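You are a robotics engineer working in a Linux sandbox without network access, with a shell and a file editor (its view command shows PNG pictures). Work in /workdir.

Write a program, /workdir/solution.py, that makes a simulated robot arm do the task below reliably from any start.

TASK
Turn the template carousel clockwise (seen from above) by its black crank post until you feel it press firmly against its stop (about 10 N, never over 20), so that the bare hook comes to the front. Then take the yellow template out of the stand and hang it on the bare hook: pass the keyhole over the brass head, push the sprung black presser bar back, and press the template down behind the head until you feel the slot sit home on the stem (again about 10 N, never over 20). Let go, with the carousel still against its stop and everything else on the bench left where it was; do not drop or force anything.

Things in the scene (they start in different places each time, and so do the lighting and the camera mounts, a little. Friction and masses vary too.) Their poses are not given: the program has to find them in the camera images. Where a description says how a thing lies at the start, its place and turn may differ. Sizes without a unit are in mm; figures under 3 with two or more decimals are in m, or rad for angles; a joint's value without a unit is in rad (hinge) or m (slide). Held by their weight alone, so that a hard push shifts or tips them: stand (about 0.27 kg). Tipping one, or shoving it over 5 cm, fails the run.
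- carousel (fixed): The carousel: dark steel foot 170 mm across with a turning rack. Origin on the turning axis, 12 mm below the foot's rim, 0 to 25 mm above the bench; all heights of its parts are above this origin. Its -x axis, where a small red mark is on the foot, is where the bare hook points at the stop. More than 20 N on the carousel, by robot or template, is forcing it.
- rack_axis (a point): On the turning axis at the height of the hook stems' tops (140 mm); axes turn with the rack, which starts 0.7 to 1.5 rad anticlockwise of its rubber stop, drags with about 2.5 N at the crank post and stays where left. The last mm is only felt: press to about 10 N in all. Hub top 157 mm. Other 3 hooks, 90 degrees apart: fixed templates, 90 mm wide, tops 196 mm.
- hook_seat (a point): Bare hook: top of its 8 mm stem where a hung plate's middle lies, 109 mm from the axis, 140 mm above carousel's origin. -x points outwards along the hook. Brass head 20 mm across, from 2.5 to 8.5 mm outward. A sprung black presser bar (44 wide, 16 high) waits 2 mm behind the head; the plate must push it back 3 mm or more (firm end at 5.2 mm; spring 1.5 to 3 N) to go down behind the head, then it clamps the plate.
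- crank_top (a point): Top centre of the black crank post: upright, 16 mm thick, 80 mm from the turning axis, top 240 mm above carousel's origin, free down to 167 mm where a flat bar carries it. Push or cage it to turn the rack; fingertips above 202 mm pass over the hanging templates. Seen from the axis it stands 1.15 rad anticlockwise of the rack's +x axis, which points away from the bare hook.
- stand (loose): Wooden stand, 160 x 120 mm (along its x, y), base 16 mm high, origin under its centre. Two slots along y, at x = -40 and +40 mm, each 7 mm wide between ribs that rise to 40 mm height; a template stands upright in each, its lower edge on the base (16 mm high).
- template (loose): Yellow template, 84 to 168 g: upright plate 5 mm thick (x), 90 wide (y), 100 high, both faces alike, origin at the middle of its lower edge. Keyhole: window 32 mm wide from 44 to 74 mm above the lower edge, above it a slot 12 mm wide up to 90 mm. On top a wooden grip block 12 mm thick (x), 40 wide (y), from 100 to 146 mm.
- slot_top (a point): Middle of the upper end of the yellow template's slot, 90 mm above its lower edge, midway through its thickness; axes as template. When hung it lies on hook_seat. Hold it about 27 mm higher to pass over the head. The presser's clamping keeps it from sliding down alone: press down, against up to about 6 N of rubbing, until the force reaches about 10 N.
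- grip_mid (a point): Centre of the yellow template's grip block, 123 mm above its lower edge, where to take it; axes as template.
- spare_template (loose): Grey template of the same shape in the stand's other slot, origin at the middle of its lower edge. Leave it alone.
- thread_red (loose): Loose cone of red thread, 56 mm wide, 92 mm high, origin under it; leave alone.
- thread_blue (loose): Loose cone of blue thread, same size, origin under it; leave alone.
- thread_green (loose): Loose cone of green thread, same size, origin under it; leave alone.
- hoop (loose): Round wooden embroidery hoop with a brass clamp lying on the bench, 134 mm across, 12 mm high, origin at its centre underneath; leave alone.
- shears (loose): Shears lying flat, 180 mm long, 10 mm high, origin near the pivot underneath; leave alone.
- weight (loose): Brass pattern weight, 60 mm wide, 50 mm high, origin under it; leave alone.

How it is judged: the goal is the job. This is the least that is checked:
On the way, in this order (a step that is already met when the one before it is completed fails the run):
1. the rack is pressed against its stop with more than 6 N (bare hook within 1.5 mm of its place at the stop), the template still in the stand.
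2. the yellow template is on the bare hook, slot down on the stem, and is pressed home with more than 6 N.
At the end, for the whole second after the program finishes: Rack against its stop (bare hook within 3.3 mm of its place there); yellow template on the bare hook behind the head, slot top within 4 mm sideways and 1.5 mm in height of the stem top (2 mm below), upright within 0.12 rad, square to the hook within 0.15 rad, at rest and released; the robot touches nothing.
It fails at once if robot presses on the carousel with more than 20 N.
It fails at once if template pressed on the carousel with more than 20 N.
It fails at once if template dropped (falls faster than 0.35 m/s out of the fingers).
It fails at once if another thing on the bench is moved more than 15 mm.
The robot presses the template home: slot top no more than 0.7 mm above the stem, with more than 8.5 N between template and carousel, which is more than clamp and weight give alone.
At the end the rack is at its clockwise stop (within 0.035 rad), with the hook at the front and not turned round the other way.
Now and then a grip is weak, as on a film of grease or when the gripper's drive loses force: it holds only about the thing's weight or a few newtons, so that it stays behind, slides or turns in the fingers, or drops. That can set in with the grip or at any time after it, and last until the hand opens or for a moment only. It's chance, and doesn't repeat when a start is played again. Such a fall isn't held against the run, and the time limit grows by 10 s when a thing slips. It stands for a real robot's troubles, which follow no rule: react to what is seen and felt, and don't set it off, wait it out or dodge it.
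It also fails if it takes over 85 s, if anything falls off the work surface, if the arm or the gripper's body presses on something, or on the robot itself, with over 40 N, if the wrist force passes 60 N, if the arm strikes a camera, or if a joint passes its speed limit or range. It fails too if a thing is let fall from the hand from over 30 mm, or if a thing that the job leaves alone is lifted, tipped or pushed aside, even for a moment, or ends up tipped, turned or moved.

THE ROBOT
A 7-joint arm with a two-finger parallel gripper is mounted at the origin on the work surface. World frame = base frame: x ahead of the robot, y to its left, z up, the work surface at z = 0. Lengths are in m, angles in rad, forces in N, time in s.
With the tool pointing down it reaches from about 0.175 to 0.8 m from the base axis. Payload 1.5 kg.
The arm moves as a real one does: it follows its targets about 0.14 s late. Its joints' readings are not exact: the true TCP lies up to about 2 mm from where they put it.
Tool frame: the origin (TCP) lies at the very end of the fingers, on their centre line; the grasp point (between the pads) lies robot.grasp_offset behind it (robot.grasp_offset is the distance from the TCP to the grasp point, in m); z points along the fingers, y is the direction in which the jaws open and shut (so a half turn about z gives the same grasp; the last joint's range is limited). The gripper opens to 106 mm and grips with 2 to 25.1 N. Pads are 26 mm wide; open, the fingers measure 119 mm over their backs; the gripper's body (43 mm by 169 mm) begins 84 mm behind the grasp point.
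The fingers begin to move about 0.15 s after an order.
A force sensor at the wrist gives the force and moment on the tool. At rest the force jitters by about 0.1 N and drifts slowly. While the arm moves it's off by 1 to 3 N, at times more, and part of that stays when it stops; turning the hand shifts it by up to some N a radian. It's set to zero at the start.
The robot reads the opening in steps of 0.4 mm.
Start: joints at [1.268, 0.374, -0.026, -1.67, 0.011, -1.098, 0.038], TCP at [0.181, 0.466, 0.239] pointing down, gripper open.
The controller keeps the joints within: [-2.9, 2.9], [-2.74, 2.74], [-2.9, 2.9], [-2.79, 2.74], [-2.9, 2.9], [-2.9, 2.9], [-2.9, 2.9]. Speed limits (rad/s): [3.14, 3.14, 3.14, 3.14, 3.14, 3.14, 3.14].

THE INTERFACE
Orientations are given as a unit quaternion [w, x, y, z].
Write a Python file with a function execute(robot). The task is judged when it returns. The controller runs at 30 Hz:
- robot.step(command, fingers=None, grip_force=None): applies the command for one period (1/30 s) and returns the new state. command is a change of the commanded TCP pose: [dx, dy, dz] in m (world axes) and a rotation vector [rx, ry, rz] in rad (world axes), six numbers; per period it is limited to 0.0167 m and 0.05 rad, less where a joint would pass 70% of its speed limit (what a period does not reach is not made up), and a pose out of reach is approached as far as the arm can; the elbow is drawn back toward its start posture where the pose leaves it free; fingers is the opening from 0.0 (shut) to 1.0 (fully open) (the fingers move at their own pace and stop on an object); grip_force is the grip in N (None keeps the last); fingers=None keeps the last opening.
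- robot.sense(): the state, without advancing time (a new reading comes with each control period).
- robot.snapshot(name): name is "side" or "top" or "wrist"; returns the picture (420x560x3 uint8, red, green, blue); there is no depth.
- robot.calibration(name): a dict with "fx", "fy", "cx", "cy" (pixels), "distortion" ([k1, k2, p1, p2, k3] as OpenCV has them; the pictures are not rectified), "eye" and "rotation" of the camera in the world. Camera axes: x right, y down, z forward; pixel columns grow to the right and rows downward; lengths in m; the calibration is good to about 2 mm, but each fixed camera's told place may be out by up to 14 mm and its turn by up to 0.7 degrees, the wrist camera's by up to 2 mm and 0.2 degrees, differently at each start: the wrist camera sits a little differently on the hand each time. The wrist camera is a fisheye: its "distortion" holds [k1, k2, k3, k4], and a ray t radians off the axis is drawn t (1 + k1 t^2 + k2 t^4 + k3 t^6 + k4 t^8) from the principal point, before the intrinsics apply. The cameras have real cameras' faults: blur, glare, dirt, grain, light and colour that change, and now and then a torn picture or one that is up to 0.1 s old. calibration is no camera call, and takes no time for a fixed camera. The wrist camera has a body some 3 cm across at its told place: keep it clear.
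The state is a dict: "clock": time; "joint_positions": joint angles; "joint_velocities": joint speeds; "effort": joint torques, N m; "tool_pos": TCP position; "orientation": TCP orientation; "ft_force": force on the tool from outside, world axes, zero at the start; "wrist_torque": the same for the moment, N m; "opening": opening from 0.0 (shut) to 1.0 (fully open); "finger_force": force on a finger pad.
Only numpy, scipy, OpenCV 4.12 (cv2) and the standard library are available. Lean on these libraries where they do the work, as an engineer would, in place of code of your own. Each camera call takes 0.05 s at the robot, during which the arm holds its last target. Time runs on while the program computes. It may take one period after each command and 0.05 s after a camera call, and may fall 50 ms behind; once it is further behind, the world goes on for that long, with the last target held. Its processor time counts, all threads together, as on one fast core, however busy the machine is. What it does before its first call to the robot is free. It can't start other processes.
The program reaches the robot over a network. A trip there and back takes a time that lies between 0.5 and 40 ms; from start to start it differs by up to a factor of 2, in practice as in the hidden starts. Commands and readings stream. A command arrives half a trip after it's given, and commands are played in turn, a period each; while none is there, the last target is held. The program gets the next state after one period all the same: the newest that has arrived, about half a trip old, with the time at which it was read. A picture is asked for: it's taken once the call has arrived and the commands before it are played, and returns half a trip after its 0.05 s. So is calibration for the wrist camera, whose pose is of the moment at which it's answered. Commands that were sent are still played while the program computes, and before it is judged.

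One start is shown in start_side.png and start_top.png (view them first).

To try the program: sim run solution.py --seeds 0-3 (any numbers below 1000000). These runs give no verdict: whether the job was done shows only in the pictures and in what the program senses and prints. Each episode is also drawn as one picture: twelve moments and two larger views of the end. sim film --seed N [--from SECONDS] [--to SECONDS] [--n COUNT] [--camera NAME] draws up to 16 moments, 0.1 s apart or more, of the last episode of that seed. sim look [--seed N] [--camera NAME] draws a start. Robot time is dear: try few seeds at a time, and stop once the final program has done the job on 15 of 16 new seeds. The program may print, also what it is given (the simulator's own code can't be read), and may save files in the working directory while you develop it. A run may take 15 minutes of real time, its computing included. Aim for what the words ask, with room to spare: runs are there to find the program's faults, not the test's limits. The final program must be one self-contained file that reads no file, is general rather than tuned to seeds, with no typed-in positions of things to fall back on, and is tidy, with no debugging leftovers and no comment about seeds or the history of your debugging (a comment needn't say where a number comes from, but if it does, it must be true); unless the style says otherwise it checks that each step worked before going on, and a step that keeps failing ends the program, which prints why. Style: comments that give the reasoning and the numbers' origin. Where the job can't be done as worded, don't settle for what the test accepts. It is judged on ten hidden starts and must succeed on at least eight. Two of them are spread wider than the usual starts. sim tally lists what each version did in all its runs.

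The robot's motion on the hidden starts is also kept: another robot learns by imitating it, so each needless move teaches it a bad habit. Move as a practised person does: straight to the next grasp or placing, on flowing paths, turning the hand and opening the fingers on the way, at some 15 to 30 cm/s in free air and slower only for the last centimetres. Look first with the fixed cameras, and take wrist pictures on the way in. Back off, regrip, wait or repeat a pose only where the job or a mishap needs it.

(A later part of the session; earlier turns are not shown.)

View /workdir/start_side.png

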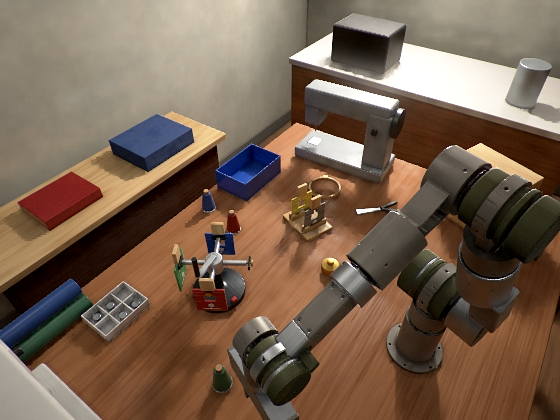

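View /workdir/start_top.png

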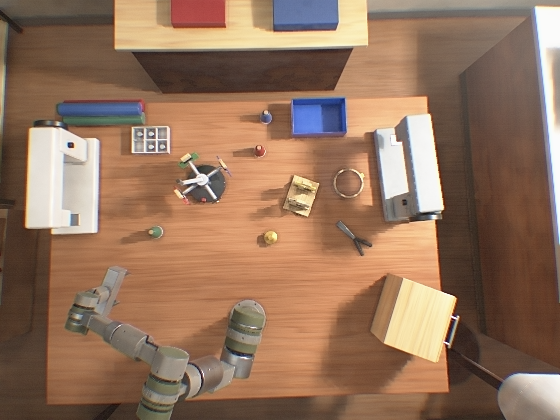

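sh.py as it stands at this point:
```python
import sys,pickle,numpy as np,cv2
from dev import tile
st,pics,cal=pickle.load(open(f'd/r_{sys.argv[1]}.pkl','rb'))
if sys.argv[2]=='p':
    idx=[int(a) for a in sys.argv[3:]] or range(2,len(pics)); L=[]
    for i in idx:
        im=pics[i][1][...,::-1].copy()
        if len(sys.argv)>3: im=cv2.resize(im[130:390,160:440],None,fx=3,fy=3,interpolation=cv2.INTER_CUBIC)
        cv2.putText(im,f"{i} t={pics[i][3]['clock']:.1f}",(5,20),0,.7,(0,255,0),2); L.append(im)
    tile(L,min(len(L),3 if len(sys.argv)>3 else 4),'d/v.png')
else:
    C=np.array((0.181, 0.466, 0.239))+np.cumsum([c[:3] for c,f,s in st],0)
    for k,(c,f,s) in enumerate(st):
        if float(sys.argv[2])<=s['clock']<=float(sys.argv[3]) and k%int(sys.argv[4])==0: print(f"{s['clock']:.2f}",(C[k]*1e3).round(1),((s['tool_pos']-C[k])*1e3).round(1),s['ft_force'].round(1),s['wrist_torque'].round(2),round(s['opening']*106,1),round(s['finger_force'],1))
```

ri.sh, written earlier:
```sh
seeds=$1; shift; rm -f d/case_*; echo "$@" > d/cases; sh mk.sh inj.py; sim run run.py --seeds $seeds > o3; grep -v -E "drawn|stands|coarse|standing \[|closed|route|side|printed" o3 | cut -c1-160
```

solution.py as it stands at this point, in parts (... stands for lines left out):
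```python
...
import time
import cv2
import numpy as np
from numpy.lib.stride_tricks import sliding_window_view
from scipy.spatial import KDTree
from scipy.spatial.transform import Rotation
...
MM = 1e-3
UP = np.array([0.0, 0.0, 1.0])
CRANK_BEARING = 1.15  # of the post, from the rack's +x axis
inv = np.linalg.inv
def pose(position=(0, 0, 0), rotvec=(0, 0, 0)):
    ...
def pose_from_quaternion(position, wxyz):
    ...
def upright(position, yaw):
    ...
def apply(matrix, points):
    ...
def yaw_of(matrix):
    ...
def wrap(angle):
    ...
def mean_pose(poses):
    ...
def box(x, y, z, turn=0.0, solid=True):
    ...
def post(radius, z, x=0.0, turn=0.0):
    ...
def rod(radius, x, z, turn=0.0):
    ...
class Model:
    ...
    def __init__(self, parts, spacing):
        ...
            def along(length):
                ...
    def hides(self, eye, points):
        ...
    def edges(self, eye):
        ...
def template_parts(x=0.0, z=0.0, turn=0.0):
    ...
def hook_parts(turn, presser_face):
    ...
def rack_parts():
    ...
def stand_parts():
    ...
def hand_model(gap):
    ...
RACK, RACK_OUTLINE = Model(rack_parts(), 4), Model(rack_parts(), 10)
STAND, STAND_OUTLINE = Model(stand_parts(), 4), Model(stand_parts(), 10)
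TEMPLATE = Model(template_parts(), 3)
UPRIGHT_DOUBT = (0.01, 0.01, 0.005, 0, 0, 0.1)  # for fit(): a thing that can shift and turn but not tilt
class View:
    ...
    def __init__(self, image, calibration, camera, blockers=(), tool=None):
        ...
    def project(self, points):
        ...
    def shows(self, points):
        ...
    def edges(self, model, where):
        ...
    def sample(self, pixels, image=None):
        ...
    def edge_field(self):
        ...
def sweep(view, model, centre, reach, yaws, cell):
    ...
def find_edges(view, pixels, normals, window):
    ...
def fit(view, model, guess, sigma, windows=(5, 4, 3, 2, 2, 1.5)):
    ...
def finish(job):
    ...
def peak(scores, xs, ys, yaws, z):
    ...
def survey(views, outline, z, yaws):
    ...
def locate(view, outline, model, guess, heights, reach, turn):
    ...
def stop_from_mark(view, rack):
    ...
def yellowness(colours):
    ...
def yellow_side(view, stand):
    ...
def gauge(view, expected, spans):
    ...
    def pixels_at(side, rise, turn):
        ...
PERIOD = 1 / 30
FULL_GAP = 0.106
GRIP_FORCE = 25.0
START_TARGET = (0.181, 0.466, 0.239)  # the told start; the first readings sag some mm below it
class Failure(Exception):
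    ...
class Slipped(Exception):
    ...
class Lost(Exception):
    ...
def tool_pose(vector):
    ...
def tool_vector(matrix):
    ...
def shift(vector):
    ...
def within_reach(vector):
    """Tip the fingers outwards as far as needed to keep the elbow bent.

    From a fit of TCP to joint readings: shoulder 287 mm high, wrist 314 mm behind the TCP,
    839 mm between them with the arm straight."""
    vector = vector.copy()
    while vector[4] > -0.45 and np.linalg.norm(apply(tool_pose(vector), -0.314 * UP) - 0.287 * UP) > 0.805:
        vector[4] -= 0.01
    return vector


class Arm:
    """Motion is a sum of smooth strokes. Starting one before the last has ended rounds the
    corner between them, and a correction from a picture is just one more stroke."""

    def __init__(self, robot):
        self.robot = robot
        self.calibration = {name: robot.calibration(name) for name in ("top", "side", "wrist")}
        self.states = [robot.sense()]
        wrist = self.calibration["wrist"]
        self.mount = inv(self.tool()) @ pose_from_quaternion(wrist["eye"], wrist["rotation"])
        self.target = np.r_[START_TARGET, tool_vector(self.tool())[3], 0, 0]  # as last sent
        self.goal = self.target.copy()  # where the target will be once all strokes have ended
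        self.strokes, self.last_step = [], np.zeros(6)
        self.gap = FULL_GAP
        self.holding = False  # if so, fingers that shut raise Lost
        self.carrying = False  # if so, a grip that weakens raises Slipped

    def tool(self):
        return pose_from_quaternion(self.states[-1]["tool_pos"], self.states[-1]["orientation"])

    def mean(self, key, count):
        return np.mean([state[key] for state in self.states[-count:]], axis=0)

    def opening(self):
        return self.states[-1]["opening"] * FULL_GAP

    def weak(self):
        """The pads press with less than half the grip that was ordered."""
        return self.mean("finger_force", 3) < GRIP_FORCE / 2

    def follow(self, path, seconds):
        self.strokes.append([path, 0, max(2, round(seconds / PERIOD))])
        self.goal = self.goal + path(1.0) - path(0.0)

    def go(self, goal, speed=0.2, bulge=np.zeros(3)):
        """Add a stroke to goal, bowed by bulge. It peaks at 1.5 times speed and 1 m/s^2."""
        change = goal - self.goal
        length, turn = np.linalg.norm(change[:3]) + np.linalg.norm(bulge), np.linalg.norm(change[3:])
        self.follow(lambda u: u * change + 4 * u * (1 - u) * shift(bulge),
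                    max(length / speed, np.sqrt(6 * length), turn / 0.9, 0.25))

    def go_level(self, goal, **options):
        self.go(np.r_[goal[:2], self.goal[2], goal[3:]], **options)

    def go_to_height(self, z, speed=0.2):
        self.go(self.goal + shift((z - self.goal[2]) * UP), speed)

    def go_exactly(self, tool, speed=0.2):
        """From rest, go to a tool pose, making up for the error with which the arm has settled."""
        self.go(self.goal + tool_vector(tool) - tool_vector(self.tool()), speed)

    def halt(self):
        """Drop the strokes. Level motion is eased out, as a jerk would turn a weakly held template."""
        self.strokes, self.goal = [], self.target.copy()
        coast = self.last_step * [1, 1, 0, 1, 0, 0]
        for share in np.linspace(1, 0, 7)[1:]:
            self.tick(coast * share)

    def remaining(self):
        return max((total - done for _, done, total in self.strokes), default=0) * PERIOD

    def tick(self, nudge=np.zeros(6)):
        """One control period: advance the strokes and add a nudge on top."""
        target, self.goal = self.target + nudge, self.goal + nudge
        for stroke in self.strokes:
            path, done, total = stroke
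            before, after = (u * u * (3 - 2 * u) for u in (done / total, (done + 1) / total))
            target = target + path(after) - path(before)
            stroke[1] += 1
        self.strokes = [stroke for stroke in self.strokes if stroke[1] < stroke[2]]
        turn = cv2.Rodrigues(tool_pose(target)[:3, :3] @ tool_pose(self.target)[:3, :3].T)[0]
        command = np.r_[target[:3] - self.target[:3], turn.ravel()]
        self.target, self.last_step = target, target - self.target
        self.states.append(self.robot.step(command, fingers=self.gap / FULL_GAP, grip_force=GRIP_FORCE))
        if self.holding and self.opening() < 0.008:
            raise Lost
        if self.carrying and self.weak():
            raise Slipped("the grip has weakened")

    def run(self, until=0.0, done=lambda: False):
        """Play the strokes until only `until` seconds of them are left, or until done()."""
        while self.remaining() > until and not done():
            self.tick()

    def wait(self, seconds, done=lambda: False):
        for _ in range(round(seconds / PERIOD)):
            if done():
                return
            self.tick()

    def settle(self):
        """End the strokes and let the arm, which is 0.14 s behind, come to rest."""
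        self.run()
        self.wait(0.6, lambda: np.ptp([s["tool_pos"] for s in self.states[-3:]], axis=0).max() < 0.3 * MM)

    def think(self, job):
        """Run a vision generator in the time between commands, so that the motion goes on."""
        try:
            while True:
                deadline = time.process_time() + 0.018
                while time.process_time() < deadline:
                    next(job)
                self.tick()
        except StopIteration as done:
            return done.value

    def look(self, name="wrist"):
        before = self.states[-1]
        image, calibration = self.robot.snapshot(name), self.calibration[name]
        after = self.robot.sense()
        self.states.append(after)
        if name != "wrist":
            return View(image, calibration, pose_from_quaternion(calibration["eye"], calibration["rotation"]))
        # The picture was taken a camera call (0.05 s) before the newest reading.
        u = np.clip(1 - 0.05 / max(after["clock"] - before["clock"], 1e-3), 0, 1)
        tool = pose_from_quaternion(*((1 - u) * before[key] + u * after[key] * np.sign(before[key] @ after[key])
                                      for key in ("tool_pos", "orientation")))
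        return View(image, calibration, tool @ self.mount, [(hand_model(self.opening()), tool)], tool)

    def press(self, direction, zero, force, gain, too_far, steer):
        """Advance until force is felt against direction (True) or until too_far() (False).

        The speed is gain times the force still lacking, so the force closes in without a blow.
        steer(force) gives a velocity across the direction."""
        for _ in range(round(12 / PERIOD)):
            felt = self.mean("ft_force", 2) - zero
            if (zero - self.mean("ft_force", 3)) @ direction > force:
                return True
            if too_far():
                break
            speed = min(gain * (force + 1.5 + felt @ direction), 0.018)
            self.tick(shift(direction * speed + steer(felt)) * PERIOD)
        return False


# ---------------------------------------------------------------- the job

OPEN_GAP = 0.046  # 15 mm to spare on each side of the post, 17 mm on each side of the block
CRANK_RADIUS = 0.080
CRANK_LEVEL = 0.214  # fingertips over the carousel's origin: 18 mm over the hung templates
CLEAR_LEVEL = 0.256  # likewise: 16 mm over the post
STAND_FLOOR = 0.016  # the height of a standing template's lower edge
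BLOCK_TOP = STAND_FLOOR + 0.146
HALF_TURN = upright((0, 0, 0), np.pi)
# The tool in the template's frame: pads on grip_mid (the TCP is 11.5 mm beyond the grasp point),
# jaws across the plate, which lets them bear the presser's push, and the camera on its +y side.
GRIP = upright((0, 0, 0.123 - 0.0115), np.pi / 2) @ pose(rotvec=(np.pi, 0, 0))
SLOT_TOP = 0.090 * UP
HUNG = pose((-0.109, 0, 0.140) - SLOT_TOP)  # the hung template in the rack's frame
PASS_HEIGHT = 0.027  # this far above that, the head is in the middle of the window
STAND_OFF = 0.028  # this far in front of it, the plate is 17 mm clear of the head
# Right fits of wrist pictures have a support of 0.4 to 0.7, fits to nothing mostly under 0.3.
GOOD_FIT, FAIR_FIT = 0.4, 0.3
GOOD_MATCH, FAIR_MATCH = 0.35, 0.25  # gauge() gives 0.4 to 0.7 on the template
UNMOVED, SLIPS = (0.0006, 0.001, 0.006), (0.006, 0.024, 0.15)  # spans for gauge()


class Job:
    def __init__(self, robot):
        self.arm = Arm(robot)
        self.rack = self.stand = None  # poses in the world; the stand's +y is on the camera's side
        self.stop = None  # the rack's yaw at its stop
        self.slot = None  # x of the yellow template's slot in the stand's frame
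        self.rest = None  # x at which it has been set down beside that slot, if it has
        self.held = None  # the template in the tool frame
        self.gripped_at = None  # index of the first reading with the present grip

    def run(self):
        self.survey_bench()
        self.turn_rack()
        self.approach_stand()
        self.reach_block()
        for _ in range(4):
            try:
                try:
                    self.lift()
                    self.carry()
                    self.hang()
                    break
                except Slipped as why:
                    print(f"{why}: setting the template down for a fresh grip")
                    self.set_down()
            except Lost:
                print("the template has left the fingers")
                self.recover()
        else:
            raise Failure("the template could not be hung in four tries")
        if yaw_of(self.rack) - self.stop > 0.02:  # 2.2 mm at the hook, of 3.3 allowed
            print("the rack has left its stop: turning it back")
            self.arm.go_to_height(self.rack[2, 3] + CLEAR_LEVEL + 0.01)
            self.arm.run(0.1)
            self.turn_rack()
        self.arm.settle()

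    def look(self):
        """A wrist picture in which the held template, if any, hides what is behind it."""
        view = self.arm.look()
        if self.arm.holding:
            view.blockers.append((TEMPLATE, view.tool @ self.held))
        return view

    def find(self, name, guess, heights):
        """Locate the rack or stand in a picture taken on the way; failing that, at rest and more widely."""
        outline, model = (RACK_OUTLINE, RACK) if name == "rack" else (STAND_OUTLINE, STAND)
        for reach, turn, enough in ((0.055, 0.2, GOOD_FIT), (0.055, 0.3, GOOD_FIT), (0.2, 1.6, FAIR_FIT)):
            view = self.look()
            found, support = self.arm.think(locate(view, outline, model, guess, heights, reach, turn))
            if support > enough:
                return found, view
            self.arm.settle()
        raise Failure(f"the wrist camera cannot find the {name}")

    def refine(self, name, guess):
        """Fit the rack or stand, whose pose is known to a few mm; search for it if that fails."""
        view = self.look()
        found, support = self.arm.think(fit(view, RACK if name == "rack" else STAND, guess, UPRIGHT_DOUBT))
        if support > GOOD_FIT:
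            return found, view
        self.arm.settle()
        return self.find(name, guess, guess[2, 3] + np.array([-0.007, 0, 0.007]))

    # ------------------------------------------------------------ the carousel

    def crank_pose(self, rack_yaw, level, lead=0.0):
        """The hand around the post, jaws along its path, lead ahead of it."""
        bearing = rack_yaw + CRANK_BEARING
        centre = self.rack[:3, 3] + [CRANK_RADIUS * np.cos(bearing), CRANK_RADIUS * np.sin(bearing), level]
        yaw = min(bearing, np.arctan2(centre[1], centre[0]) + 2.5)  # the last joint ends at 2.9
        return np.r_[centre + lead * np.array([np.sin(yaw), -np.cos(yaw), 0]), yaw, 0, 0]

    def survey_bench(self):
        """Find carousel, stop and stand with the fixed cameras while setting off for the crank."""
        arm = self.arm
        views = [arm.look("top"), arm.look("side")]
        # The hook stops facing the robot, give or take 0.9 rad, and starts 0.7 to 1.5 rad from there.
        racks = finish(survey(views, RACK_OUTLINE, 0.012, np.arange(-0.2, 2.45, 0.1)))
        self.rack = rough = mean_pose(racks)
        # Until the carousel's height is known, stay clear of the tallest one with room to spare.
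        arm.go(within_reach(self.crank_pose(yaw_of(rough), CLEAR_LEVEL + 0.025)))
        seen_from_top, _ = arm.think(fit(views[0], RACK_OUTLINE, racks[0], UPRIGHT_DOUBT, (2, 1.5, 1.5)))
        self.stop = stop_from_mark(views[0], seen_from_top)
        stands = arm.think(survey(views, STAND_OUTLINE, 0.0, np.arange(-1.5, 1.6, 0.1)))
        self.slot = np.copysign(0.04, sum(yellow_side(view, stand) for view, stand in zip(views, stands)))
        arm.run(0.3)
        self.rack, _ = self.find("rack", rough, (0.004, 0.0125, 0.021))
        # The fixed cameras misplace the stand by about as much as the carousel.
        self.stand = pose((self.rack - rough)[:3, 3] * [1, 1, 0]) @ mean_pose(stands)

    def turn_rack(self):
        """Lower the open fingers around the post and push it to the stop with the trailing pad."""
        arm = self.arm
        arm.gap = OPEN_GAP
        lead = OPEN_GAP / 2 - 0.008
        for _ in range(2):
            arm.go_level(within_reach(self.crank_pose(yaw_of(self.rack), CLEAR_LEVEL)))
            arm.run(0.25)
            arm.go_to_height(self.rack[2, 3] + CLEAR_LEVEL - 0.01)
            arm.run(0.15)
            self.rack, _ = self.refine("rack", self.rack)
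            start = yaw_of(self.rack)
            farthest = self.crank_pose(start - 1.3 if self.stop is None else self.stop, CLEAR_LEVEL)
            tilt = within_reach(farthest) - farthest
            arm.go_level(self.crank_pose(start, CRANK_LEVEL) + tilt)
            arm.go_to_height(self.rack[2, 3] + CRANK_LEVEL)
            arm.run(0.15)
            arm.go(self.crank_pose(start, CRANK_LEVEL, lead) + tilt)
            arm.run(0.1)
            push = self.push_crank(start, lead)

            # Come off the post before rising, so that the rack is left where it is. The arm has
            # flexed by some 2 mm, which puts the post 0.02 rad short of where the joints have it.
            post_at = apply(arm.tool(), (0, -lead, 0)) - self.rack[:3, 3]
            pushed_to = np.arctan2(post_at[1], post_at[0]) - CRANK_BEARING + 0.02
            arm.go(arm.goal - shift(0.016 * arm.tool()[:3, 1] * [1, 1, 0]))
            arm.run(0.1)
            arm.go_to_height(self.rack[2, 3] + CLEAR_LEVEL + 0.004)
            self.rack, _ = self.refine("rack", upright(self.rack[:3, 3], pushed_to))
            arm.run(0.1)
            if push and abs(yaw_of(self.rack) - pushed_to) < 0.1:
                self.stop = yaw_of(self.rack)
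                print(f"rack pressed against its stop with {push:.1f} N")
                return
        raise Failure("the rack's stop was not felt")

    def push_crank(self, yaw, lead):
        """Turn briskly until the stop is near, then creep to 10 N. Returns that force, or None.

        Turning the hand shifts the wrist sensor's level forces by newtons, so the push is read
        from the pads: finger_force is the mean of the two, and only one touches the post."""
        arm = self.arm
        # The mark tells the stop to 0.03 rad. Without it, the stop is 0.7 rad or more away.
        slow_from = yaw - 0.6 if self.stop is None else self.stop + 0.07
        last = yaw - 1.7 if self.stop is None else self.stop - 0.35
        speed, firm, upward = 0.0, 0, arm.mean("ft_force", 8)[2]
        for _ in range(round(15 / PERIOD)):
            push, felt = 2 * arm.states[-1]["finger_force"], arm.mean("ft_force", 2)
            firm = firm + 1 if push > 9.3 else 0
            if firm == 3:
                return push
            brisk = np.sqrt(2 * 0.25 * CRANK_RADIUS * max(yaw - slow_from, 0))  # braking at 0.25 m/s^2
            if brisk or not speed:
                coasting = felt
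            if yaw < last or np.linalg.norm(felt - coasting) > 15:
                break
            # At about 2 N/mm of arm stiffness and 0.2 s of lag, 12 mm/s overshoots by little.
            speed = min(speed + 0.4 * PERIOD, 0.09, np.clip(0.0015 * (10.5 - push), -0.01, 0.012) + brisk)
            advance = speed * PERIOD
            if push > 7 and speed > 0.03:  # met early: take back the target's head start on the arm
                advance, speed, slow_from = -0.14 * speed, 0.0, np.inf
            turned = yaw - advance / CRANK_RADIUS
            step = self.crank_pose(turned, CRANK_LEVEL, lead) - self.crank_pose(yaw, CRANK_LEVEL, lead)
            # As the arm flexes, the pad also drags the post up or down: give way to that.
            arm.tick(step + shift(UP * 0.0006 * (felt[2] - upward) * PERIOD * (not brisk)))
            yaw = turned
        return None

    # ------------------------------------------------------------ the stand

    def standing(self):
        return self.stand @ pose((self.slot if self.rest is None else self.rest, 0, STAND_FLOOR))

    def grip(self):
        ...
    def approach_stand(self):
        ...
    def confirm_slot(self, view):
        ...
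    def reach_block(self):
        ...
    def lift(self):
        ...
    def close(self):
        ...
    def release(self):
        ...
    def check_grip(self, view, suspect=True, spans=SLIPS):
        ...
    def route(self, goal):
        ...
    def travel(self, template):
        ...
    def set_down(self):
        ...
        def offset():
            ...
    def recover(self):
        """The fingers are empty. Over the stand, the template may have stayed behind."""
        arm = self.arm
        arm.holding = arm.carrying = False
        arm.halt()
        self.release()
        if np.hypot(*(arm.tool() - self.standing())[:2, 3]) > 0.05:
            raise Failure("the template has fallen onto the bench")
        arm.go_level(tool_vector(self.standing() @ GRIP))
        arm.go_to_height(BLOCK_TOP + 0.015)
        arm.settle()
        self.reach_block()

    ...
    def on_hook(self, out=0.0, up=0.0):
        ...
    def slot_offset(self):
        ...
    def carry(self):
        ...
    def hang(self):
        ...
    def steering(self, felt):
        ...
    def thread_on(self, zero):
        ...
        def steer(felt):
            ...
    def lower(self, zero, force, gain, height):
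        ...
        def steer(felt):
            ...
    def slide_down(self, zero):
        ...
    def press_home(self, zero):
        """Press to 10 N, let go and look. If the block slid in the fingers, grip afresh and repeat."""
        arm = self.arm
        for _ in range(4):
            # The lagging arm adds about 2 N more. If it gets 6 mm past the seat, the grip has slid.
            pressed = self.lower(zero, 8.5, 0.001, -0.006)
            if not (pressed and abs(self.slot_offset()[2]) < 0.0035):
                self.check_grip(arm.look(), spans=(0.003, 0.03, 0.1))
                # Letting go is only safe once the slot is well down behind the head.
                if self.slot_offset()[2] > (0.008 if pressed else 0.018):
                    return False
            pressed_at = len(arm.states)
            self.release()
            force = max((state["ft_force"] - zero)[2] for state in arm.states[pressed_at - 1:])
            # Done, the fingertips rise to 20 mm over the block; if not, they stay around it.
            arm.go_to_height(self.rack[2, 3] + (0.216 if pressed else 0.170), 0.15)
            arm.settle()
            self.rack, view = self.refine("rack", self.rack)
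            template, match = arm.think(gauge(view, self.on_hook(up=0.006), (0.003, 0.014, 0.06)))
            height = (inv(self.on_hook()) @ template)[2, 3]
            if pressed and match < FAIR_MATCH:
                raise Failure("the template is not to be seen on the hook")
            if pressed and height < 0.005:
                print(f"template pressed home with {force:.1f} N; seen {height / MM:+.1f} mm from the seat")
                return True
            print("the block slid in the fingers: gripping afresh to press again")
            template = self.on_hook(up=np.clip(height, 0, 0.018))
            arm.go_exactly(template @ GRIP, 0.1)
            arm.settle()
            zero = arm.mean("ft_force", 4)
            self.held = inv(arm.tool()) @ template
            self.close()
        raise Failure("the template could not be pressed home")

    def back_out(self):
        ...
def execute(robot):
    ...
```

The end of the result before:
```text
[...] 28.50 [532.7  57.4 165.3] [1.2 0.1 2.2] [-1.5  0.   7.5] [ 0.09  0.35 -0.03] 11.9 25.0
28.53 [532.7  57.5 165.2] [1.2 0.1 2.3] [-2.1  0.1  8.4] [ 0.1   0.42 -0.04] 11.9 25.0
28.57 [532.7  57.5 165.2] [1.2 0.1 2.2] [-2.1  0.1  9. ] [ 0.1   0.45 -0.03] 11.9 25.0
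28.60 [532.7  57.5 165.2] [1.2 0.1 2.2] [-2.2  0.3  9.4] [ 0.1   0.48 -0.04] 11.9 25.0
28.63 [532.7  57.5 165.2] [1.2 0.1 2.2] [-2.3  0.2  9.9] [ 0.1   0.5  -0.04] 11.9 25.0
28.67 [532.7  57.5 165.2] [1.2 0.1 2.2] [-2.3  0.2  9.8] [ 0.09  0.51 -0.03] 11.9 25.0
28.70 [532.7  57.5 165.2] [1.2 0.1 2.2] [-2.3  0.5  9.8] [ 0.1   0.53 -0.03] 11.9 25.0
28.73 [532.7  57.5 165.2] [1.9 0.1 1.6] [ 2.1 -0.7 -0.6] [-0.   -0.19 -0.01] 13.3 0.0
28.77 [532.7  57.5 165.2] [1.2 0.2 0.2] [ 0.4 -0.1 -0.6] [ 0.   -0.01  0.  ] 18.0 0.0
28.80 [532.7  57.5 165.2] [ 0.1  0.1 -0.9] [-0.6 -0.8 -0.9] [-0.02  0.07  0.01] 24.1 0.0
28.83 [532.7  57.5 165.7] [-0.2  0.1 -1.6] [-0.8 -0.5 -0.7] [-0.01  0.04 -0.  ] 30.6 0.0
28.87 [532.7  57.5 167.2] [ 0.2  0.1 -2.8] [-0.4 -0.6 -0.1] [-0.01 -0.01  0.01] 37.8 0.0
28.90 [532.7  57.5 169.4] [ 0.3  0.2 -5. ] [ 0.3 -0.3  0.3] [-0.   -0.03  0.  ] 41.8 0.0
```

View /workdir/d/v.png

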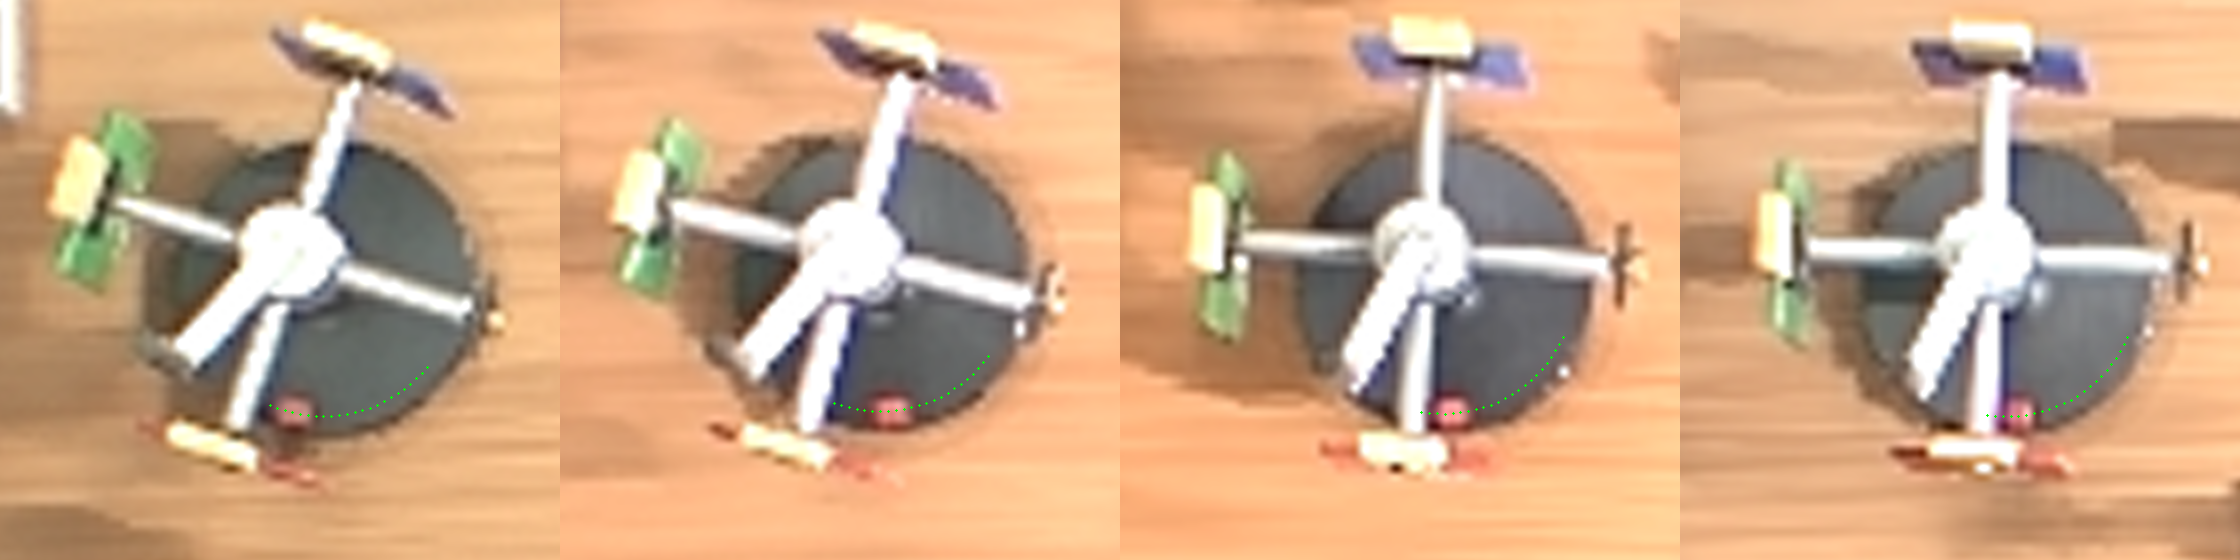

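```bash
cd /workdir; python3 sh.py 5ff7 3.7 5.2 1; python3 sh.py 5ff7 5.2 16.3 15; python3 - <<'E'
import pickle,glob,numpy as np
for f in sorted(glob.glob('d/r_*.pkl')):
    st=pickle.load(open(f,'rb'))[0]; F=np.array([2*s['finger_force'] for c,g,s in st]); k=np.argmax(F>0.5); print(f[4:8],F[k:k+5].round(1),np.median(F[k+5:k+30]).round(1),end=' | ')
E
```

```text
3.72 [573.4 219.8 234.2] [ 0.2  0.3 16.2] [ 1.8  0.9 -0.1] [ 0.03 -0.05 -0.03] 46.1 0.0
3.75 [573.4 219.8 230.9] [ 0.2  0.3 16.7] [ 1.5  0.6 -0.2] [ 0.02 -0.05 -0.02] 46.1 0.0
3.78 [573.7 220.1 228. ] [-0.2 -0.1 16.4] [ 1.5  1.2 -0. ] [ 0.02 -0.07 -0.03] 46.1 0.0
3.82 [574.7 221.1 225.7] [-1.2 -1.2 15.2] [1.7 0.9 0.7] [ 0.03 -0.05 -0.03] 46.1 0.0
3.85 [576.  222.6 224.3] [-2.8 -2.7 13.1] [ 2.   0.  -0.3] [ 0.02 -0.05 -0.03] 46.1 0.0
3.88 [577.6 224.3 223.7] [-4.5 -4.4 10.1] [ 1.3  1.1 -0.9] [ 0.02 -0.04 -0.02] 46.1 0.0
3.92 [579.3 226.1 223.7] [-6.1 -6.   7. ] [ 1.9  0.3 -0.8] [ 0.01 -0.04 -0.03] 46.1 0.0
3.95 [581.  227.9 223.7] [-7.2 -7.2  4.5] [ 1.2  0.6 -0.8] [ 0.   -0.04 -0.02] 46.1 0.0
3.98 [582.7 229.6 223.7] [-8.2 -7.9  2.3] [ 2.8  0.5 -0.4] [ 0.02 -0.09 -0.03] 46.1 0.0
4.02 [584.4 231.1 223.7] [-9.4 -8.4  0.5] [ 1.1  0.4 -0.6] [ 0.01 -0.01 -0.02] 46.1 0.0
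4.05 [585.8 232.3 223.7] [-9.4 -8.2 -0.7] [ 1.5  0.7 -1.3] [ 0.01 -0.05 -0.02] 46.1 0.0
4.08 [587.3 233.3 223.7] [-8.9 -7.5 -1.1] [ 1.2  0.7 -0.9] [ 0.03 -0.06 -0.02] 46.1 0.0
4.12 [589.2 234.5 223.7] [-8.9 -7.1 -1.1] [0.6 0.1 0.1] [ 0.01 -0.06 -0.02] 46.1 0.0
4.15 [591.6 235.9 223.7] [-9.4 -6.8 -0.9] [1.8 0.3 0.2] [ 0.01 -0.07 -0.01] 46.1 0.0
4.18 [594.3 237.3 223.7] [-10.6  -6.6  -0.8] [ 2.1  1.1 -1.6] [-0.47  0.27 -0.03] 46.1 3.6
4.22 [583.4 230.6 223.7] [ 0.8  0.2 -0.9] [-2.  -3.2  1.3] [-0.43  0.34 -0.01] 46.1 1.0
4.25 [583.7 230.8 223.7] [ 1.5  0.3 -0.9] [-3.  -1.3  1.2] [-0.4   0.62 -0.05] 46.1 2.0
4.28 [584.  231.  223.8] [ 2.8  1.2 -1.1] [-4.1 -1.2  5. ] [-0.38  0.85 -0.1 ] 46.1 2.3
4.32 [584.2 231.2 223.8] [ 4.1  2.6 -2.1] [ 2.1  0.2 -0.5] [ 0.04 -0.21 -0.02] 46.1 0.0
4.35 [584.6 231.4 223.9] [ 2.7  2.8 -2.6] [ 1.4  0.5 -0.8] [ 0.07 -0.07 -0.01] 46.1 0.0
4.38 [584.9 231.6 223.9] [ 0.7  2.1 -2.2] [ 0.4  0.4 -0.5] [ 0.01 -0.01 -0.02] 46.1 0.0
4.42 [585.2 231.9 223.9] [-0.3  1.2 -1.2] [ 0.5  0.2 -0.3] [ 0.01 -0.02 -0.02] 46.1 0.0
4.45 [585.6 232.1 223.9] [-0.4  0.4 -0.4] [1.3 0.7 0.1] [ 0.02 -0.05 -0.02] 46.1 0.0
4.48 [585.9 232.3 223.9] [-0.5 -0.3 -0. ] [ 1.4  0.7 -0.1] [ 0.01 -0.06 -0.02] 46.1 0.0
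4.52 [586.2 232.6 223.9] [-0.9 -0.8 -0.1] [1.  0.5 0.1] [ 0.01 -0.05 -0.02] 46.1 0.0
4.55 [586.6 232.8 223.9] [-1.6 -1.  -0.5] [ 1.6  0.5 -0.1] [ 0.01 -0.06 -0.02] 46.1 0.0
4.58 [586.9 233.  223.9] [-2.1 -1.  -0.7] [ 1.   0.3 -0.6] [ 0.01 -0.04 -0.02] 46.1 0.0
4.62 [587.3 233.2 223.9] [-2.4 -0.9 -0.5] [ 0.7  0.3 -0.3] [ 0.01 -0.03 -0.02] 46.1 0.0
4.65 [587.6 233.5 223.9] [-2.3 -0.7 -0.3] [1.2 0.2 0.5] [ 0.02 -0.05 -0.02] 46.1 0.0
4.68 [587.9 233.7 223.9] [-2.2 -0.7 -0.2] [1.1 0.6 0.2] [ 0.02 -0.05 -0.02] 46.1 0.0
4.72 [588.3 233.9 223.9] [-2.1 -0.8 -0.2] [1.2 0.7 0.2] [ 0.03 -0.05 -0.02] 46.1 0.0
4.75 [588.6 234.1 223.9] [-2.1 -0.9 -0.3] [ 1.2  0.7 -0.1] [ 0.02 -0.05 -0.02] 46.1 0.0
4.78 [589.  234.3 223.9] [-2.1 -1.  -0.4] [ 1.   0.5 -0.2] [ 0.01 -0.05 -0.02] 46.1 0.0
4.82 [589.3 234.6 223.9] [-2.1 -1.  -0.5] [1.1 0.2 0.3] [ 0.02 -0.06 -0.01] 46.1 0.0
4.85 [589.7 234.8 223.9] [-2.1 -0.9 -0.5] [1.7 0.5 0. ] [ 0.01 -0.06 -0.02] 46.1 0.0
4.88 [590.  235.  223.9] [-2.1 -0.9 -0.5] [ 1.6  0.6 -0.2] [ 0.01 -0.05 -0.02] 46.1 0.0
4.92 [590.4 235.2 223.9] [-2.1 -0.8 -0.5] [ 1.2  0.5 -0. ] [ 0.02 -0.05 -0.02] 46.1 0.0
4.95 [590.7 235.4 223.9] [-2.1 -0.8 -0.5] [ 1.1  0.4 -0. ] [ 0.   -0.05 -0.02] 46.1 0.2
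4.98 [591.1 235.6 223.9] [-2.4 -1.1 -0.6] [0.3 0.3 0.6] [-0.07  0.05 -0.03] 46.1 0.2
5.02 [591.4 235.8 224. ] [-2.6 -1.4 -0.6] [-0.2 -0.3  0.4] [-0.11  0.14 -0.03] 46.1 0.5
5.05 [591.8 236.  224. ] [-2.9 -1.7 -0.6] [-0.6 -0.7  0.7] [-0.17  0.26 -0.03] 46.1 0.9
5.08 [592.1 236.2 224. ] [-3.2 -2.  -0.7] [-0.8 -0.4  0.6] [-0.26  0.36 -0.03] 46.1 1.3
5.12 [592.5 236.4 224. ] [-3.4 -2.2 -0.7] [-1.6 -1.1  1.1] [-0.29  0.46 -0.04] 46.1 1.5
5.15 [592.8 236.6 224. ] [-3.4 -2.2 -0.7] [-1.7 -1.3  1.3] [-0.29  0.48 -0.04] 46.1 1.5
5.18 [593.1 236.8 224.1] [-3.2 -2.  -0.8] [-1.1 -0.9  1.3] [-0.27  0.47 -0.04] 46.1 1.5
5.68 [598.5 239.4 224.3] [-2.3 -0.8 -0.9] [-0.4 -1.2 -0.2] [-0.27  0.35 -0.02] 46.1 1.3
6.18 [604.2 241.7 224.1] [-2.2 -0.6 -0.6] [-1.3 -1.7 -0.9] [-0.29  0.31 -0.01] 46.1 1.2
6.68 [610.  243.5 223.8] [-2.2 -0.4 -0.3] [-1.1 -1.3 -0.4] [-0.3   0.33 -0.01] 46.1 1.2
7.18 [615.9 245.  223.8] [-2.2 -0.2 -0.3] [-0.6 -2.1  0.2] [-0.42  0.3   0.02] 46.1 1.1
7.68 [621.9 245.9 224. ] [-2.3 -0.1 -0.4] [-0.4 -1.7  1.2] [-0.39  0.35  0.02] 46.1 1.1
8.18 [628.  246.4 224.3] [-2.4  0.1 -0.7] [-1.3 -1.6  0.2] [-0.38  0.38  0.02] 46.1 1.1
8.68 [634.1 246.5 224.4] [-2.5  0.3 -0.8] [-1.9 -1.8 -0.1] [-0.36  0.37  0.02] 46.1 1.1
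9.18 [640.2 246.1 224.3] [-2.4  0.6 -0.6] [-1.8 -1.6 -1. ] [-0.32  0.4   0.02] 46.1 1.1
9.68 [646.3 245.2 224.1] [-2.3  0.8 -0.4] [-2.2 -0.7 -0.7] [-0.24  0.45  0.02] 46.1 1.1
10.18 [652.2 243.9 224.1] [-2.3  1.1 -0.4] [-2.4 -0.9  0.4] [-0.15  0.49  0.01] 46.1 1.2
10.68 [658.1 242.2 224.3] [-2.3  1.3 -0.6] [-2.4 -0.1  0.6] [-0.02  0.51 -0.  ] 46.1 1.2
11.18 [663.7 240.  224.6] [-2.3  1.6 -0.8] [-2.6  1.1 -0.7] [ 0.14  0.49 -0.01] 46.1 1.3
11.68 [669.1 237.5 224.4] [-2.2  1.9 -0.6] [-2.   1.9 -0.9] [ 0.33  0.45 -0.03] 46.1 1.4
12.18 [674.1 234.7 224.2] [-1.9  2.1 -0.4] [-1.9  3.6 -0.8] [ 0.59  0.39 -0.05] 46.1 1.5
12.68 [678.8 231.6 224.2] [-1.6  2.2 -0.3] [-1.6  5.  -0. ] [ 0.85  0.3  -0.09] 46.1 1.7
13.18 [683.1 228.4 224.3] [-1.6  1.3 -0.5] [-1.5  4.3 -0.6] [ 0.84  0.26 -0.08] 46.1 1.7
13.68 [687.2 224.8 224.4] [-1.5  1.6 -0.5] [-1.7  4.5  0.2] [ 0.88  0.18 -0.08] 46.1 1.7
14.18 [691.  221.  224.4] [-1.4  1.2 -0.5] [-1.1  4.5 -0.6] [ 0.86  0.14 -0.07] 46.1 1.7
14.68 [694.7 216.9 224.4] [-1.4  1.5 -0.5] [-0.9  4.2 -0.6] [ 0.85  0.11 -0.06] 46.1 1.7
15.18 [697.4 213.4 224.5] [-3.7  3.1 -0.8] [-4.9  5.8  1.2] [ 1.07  0.91 -0.02] 46.1 3.5
15.68 [698.4 211.9 225.1] [-5.3  4.2 -1.4] [-7.2  6.5  1.7] [1.18 1.32 0.01] 46.1 4.5
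16.28 [688.8 223.4 227.5] [ 4.  -7.6 -3.5] [-1.2  1.6 -1.6] [ 0.2   0.1  -0.01] 46.1 0.5
093d [3.9 4.6 4.3 3.7 3.2] 3.2 | 18fb [5.5 3.4 4.6 4.4 3.8] 3.2 | 3652 [7.2 2.5 3.7 4.4 0.3] 0.0 | 3658 [3.6 3.1 3.9 3.8 3.5] 3.3 | 4319 [4.5 3.2 4.5 4.6 4.2] 3.4 | 5ff7 [7.1 2.  4.  4.5 0.1] 0.0 | 63ab [1.6 4.1 4.2 4.5 4.1] 3.3 | 662a [2.7 4.  3.8 4.4 4.3] 3.2 | 6b09 [3.4 4.4 4.6 4.2 3.4] 2.7 | 757e [4.4 4.4 4.5 4.1 3.4] 3.1 | 88c0 [5.8 2.4 3.5 4.3 4.2] 3.3 | 8beb [0.8 3.7 4.3 4.4 4.1] 3.2 | 92c6 [2.5 2.5 4.  4.3 3.9] 3.2 | a2fd [1.1 4.1 4.6 4.5 3.9] 3.0 | aa71 [4.8 4.2 4.  3.3 3. ] 3.2 | adba [1.1 4.3 4.6 4.4 3.8] 3.2 | b280 [2.1 3.9 4.  4.5 4.1] 3.3 | ba7d [2.  4.1 4.2 4.5 4. ] 3.3 | d19e [4.3 3.4 4.5 4.  3.6] 3.2 | dff6 [1.9 3.4 3.7 4.4 4.4] 3.3 | e497 [1.  3.9 4.8 4.2 3.4] 3.2 | e917 [4.  3.5 4.2 4.  3.7] 3.2 | eb4d [3.9 3.  4.2 4.4 4.2] 3.4 | f5f4 [1.5 4.2 4.7 4.1 3.5] 2.7 | ffba [5.6 3.5 4.6 4.2 3.4] 3.1 |
```

```bash
cd /workdir; python3 - <<'E'
s=open('src.py').read()
def rep(a,b):
    global s
    assert s.count(a)==1,(a,s.count(a)); s=s.replace(a,b)
def between(a,b,new):
    global s
    i=s.index(a); j=s.index(b,i); s=s[:i]+new+s[j:]
rep("OPEN_GAP = 0.046  # 15 mm to spare on each side of the post, 17 mm on each side of the block\nCRANK_RADIUS = 0.080\n",
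"""OPEN_GAP = 0.046  # 17 mm to spare on each side of the block
CRANK_RADIUS = 0.080
LEAD = OPEN_GAP / 2 - 0.008  # the TCP's lead on the post's axis when the trailing pad touches it
PLAY = 0.010 / CRANK_RADIUS  # that pad comes down 10 mm short of the post
""")
between("    def crank_pose(","    def survey_bench",'''    def crank_pose(self, rack_yaw, level):
        """The hand with its jaws along the post's path and its trailing pad on the post."""
        bearing = rack_yaw + CRANK_BEARING
        centre = self.rack[:3, 3] + [CRANK_RADIUS * np.cos(bearing), CRANK_RADIUS * np.sin(bearing), level]
        yaw = min(bearing, np.arctan2(centre[1], centre[0]) + 2.5)  # the last joint ends at 2.9
        return np.r_[centre + LEAD * np.array([np.sin(yaw), -np.cos(yaw), 0]), yaw, 0, 0]

''')
rep("self.crank_pose(yaw_of(rough), CLEAR","self.crank_pose(yaw_of(rough) + PLAY, CLEAR")
rep("        lead = OPEN_GAP / 2 - 0.008\n","")
rep("self.crank_pose(yaw_of(self.rack), CLEAR_LEVEL)","self.crank_pose(yaw_of(self.rack) + PLAY, CLEAR_LEVEL)")
rep("            start = yaw_of(self.rack)\n","            start = yaw_of(self.rack) + PLAY\n")
rep('''            arm.run(0.15)
            arm.go(self.crank_pose(start, CRANK_LEVEL, lead) + tilt)
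            arm.run(0.1)
            push = self.push_crank(start, lead)
''','''            arm.run(0.15)
            push = self.push_crank(start)
''')
rep("(0, -lead, 0)","(0, -LEAD, 0)")
between("    def push_crank(","    # ------------------------------------------------------------ the stand",'''    def push_crank(self, start):
        """Turn briskly until the stop is near, then creep to 10 N. Returns that force, or None.

        Turning the hand shifts the wrist sensor's level forces by newtons, so the push is read
        from the pads: finger_force is the mean of the two, and only one touches the post."""
        arm = self.arm
        # The mark tells the stop to about 0.03 rad. Without it, the stop is 0.7 rad or more away.
        slow_from = start - PLAY - 0.6 if self.stop is None else self.stop + 0.07
        last = start - PLAY - 1.7 if self.stop is None else self.stop - 0.35
        yaw, speed, upward = start, 0.0, arm.mean("ft_force", 8)[2]
        for _ in range(round(15 / PERIOD)):
            pushes = [2 * state["finger_force"] for state in arm.states[-3:]]
            push, felt = pushes[-1], arm.mean("ft_force", 2)
            if min(pushes) > 9.3:
                return push
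            brisk = np.sqrt(2 * 0.25 * CRANK_RADIUS * max(yaw - slow_from, 0))  # braking at 0.25 m/s^2
            if brisk or not speed:
                dragging = felt
            if yaw < last or np.linalg.norm(felt - dragging) > 15:
                break
            # At about 2 N/mm of arm stiffness and 0.2 s of lag, 12 mm/s overshoots by little.
            creep = np.clip(0.0015 * (10.5 - push), -0.01, 0.012)
            limit = 0.035 if yaw > start - PLAY else 0.09  # meet the post without a knock
            speed = min(speed + 0.3 * PERIOD, limit, creep + brisk)
            advance = speed * PERIOD
            if min(pushes[-2:]) > 7 and speed > 0.03:  # an early stop: take back the target's head start
                advance, speed, slow_from = -0.14 * speed, 0.0, np.inf
            turned = yaw - advance / CRANK_RADIUS
            step = self.crank_pose(turned, CRANK_LEVEL) - self.crank_pose(yaw, CRANK_LEVEL)
            # As the arm flexes, the pad also drags the post up or down: give way to that.
            arm.tick(step + shift(UP * 0.0006 * (felt[2] - upward) * PERIOD * (not brisk)))
            yaw = turned
        return None

''')
rep("self.stop > 0.02:  # 2.2 mm at the hook, of 3.3 allowed","self.stop > 0.015:  # 1.6 mm at the hook, half of what is allowed")
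rep('raise Failure("the template has fallen onto the bench")','raise Failure("the template was lost away from the stand and cannot be picked up from there")')
rep("if pressed and height < 0.005:","if pressed and force > 9.0 and height < 0.005:")
rep('print("the block slid in the fingers: gripping afresh to press again")','print("the template is not pressed home yet: gripping afresh to press again")')
open('src.py','w').write(s)
E
sh ri.sh 48-50 off:5.5:0 weak:lift:16 weak:press_home:12 | grep -v -E " stand \["
```

```text
seed 48: ran (28.82 s, 0.41 s of it while the program computed)
  peaks (forces smoothed over 0.04 s; joint_speed as a share of its limit): {'wrist_N': 11.05, 'joint_speed': 0.46}
    CASE weak:lift:16
    2.83 rack [608.1, 140.9, 10.6] yaw 1.334 tilt 0.000 0.563
    3.41 rack [608.5, 140.0, 11.7] yaw 1.338 tilt -0.000 0.528
    7.09 rack [611.4, 143.1, 11.9] yaw 0.117 tilt 0.000 0.645
    rack pressed against its stop with 9.8 N
    11.69 held [-1.6, 0.2, 1.0] yaw -0.000 tilt 0.000 0.527
      inject 11.7583
    the grip has weakened: setting the template down for a fresh grip
    12.17 grip [-0.1, 0.0, -0.0] yaw -0.000 tilt -0.000 0.488 [-0.1, 0.9, -2.0] yaw -0.000 tilt 0.021 0.522
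    13.20 put [-1.286 -0.468 -0.909]
    14.55 held [-1.2, -1.7, 0.5] yaw 0.000 tilt -0.000 0.43
    15.15 grip [-0.6, 0.0, 0.5] yaw -0.000 tilt 0.000 0.472 [-0.6, 0.8, -2.0] yaw -0.000 tilt 0.024 0.512
    the grip has weakened: setting the template down for a fresh grip
    the template has left the fingers
    17.60 held [-1.5, 0.4, -0.0] yaw -0.000 tilt 0.000 0.422
    18.20 grip [-0.3, 0.7, 0.0] yaw -0.000 tilt 0.006 0.456 [-0.3, 1.9, -1.0] yaw -0.000 tilt 0.021 0.5
    21.95 rack [610.2, 142.4, 11.5] yaw 0.111 tilt 0.000 0.642
    21.98 grip [0.1, 0.2, -0.0] yaw -0.000 tilt -0.000 0.432 [0.1, 1.2, -1.0] yaw -0.000 tilt 0.015 0.446
    23.52 in True [1.7980e+00 1.2000e-02 2.6657e+01] [-4.431 -0.352  0.233]
    25.32 slid False [ 1.551e+00 -4.000e-03  7.605e+00] [-3.247 -0.406  0.81 ]
    26.22 home True [-0.495 -0.011  0.403] [-2.785  0.089  9.116]
    27.47 rack [610.2, 142.9, 11.4] yaw 0.111 tilt 0.000 0.632
    27.50 hung [-0.8, 0.7, -1.9] yaw 0.000 tilt 0.012 0.393
    template pressed home with 11.1 N; seen -1.9 mm from the seat
    LOG 4319 weak [(11.79, 2.0), (11.82, 2.0), (11.86, 2.0)] [(15.35, 7.3)] 48
seed 49: ran (26.46 s, 0.27 s of it while the program computed)
  peaks (forces smoothed over 0.04 s; joint_speed as a share of its limit): {'wrist_N': 11.19, 'joint_speed': 0.46}
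    CASE off:5.5:0
    2.87 rack [608.9, 141.0, 9.8] yaw 1.298 tilt -0.000 0.515
    3.39 rack [609.1, 140.6, 10.0] yaw 1.302 tilt -0.000 0.57
    6.79 rack [611.2, 140.8, 9.9] yaw 0.075 tilt 0.000 0.665
    rack pressed against its stop with 10.1 N
    11.18 held [-0.1, 0.0, 0.5] yaw -0.000 tilt -0.000 0.48
    11.73 grip [0.0, 0.4, 0.0] yaw -0.000 tilt 0.003 0.493 [0.0, 1.0, -1.0] yaw -0.000 tilt 0.015 0.528
    14.19 rack [610.1, 141.3, 9.5] yaw 0.075 tilt 0.000 0.615
    14.26 grip [-0.0, -0.0, 0.0] yaw -0.000 tilt 0.000 0.592 [-0.0, -0.0, 0.0] yaw -0.000 tilt 0.000 0.592
    15.93 in True [ 2.692 -0.575 26.664] [-4.341 -1.911  0.386]
    17.96 slid False [1.776e+00 7.000e-03 7.699e+00] [-2.996  2.498  1.112]
    18.93 home True [ 0.279 -0.673  0.187] [-1.373 -1.43   9.804]
    20.23 rack [610.1, 141.5, 9.8] yaw 0.110 tilt 0.000 0.628
    20.26 hung [-0.1, -3.2, -0.6] yaw 0.000 tilt -0.009 0.522
    template pressed home with 12.1 N; seen -0.6 mm from the seat
    the rack has left its stop: turning it back
    21.82 rack [609.6, 140.6, 10.0] yaw 0.113 tilt 0.000 0.509
    24.35 rack [611.2, 140.9, 10.1] yaw 0.076 tilt 0.000 0.653
    rack pressed against its stop with 9.5 N
    LOG 3652 weak [] [] 0
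seed 50: ran (23.05 s, 0.26 s of it while the program computed)
  peaks (forces smoothed over 0.04 s; joint_speed as a share of its limit): {'wrist_N': 11.26, 'joint_speed': 0.43}
    CASE weak:press_home:12
    2.83 rack [633.8, 176.5, 13.5] yaw 1.167 tilt -0.000 0.556
    3.31 rack [635.9, 177.4, 9.1] yaw 1.171 tilt -0.000 0.649
    6.46 rack [636.0, 176.4, 13.8] yaw 0.282 tilt 0.000 0.683
    rack pressed against its stop with 9.9 N
    10.90 held [0.2, -0.0, 0.0] yaw -0.000 tilt 0.000 0.541
    11.45 grip [0.1, -0.0, 0.0] yaw -0.000 tilt 0.000 0.506 [0.1, -0.3, -4.0] yaw -0.000 tilt 0.027 0.556
    13.87 rack [636.1, 176.3, 13.4] yaw 0.281 tilt 0.000 0.654
    13.93 grip [0.0, -0.4, 1.0] yaw -0.000 tilt 0.000 0.548 [0.0, -1.3, -1.5] yaw -0.000 tilt -0.003 0.556
    15.60 in True [ 2.394  0.068 26.626] [-4.533 -1.025 -0.032]
    17.43 slid False [1.919 0.532 7.61 ] [-2.817 -0.758  0.998]
      inject 17.8333
    17.93 home False [0.204 0.121 2.303] [-1.676 -0.418  1.059]
    18.08 grip [-0.3, -0.0, 0.0] yaw 0.000 tilt 0.000 0.488 [-0.3, -1.3, -2.5] yaw 0.000 tilt -0.006 0.523
    19.00 rack [635.9, 176.2, 14.0] yaw 0.282 tilt 0.000 0.624
    19.03 hung [-0.2, -0.4, -1.1] yaw -0.000 tilt -0.006 0.565
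    the template is not pressed home yet: gripping afresh to press again
    20.40 home True [-0.844  0.022 -0.757] [-3.26   0.031  9.117]
    21.68 rack [635.8, 176.5, 13.6] yaw 0.282 tilt 0.000 0.604
    21.72 hung [-0.1, 0.2, 0.4] yaw 0.000 tilt 0.003 0.499
    template pressed home with 10.8 N; seen +0.4 mm from the seat
    LOG ee6b weak [(17.9, 2.0), (17.93, 2.0), (18.05, 2.0)] [(18.08, 2.0)] 4
3 run
```

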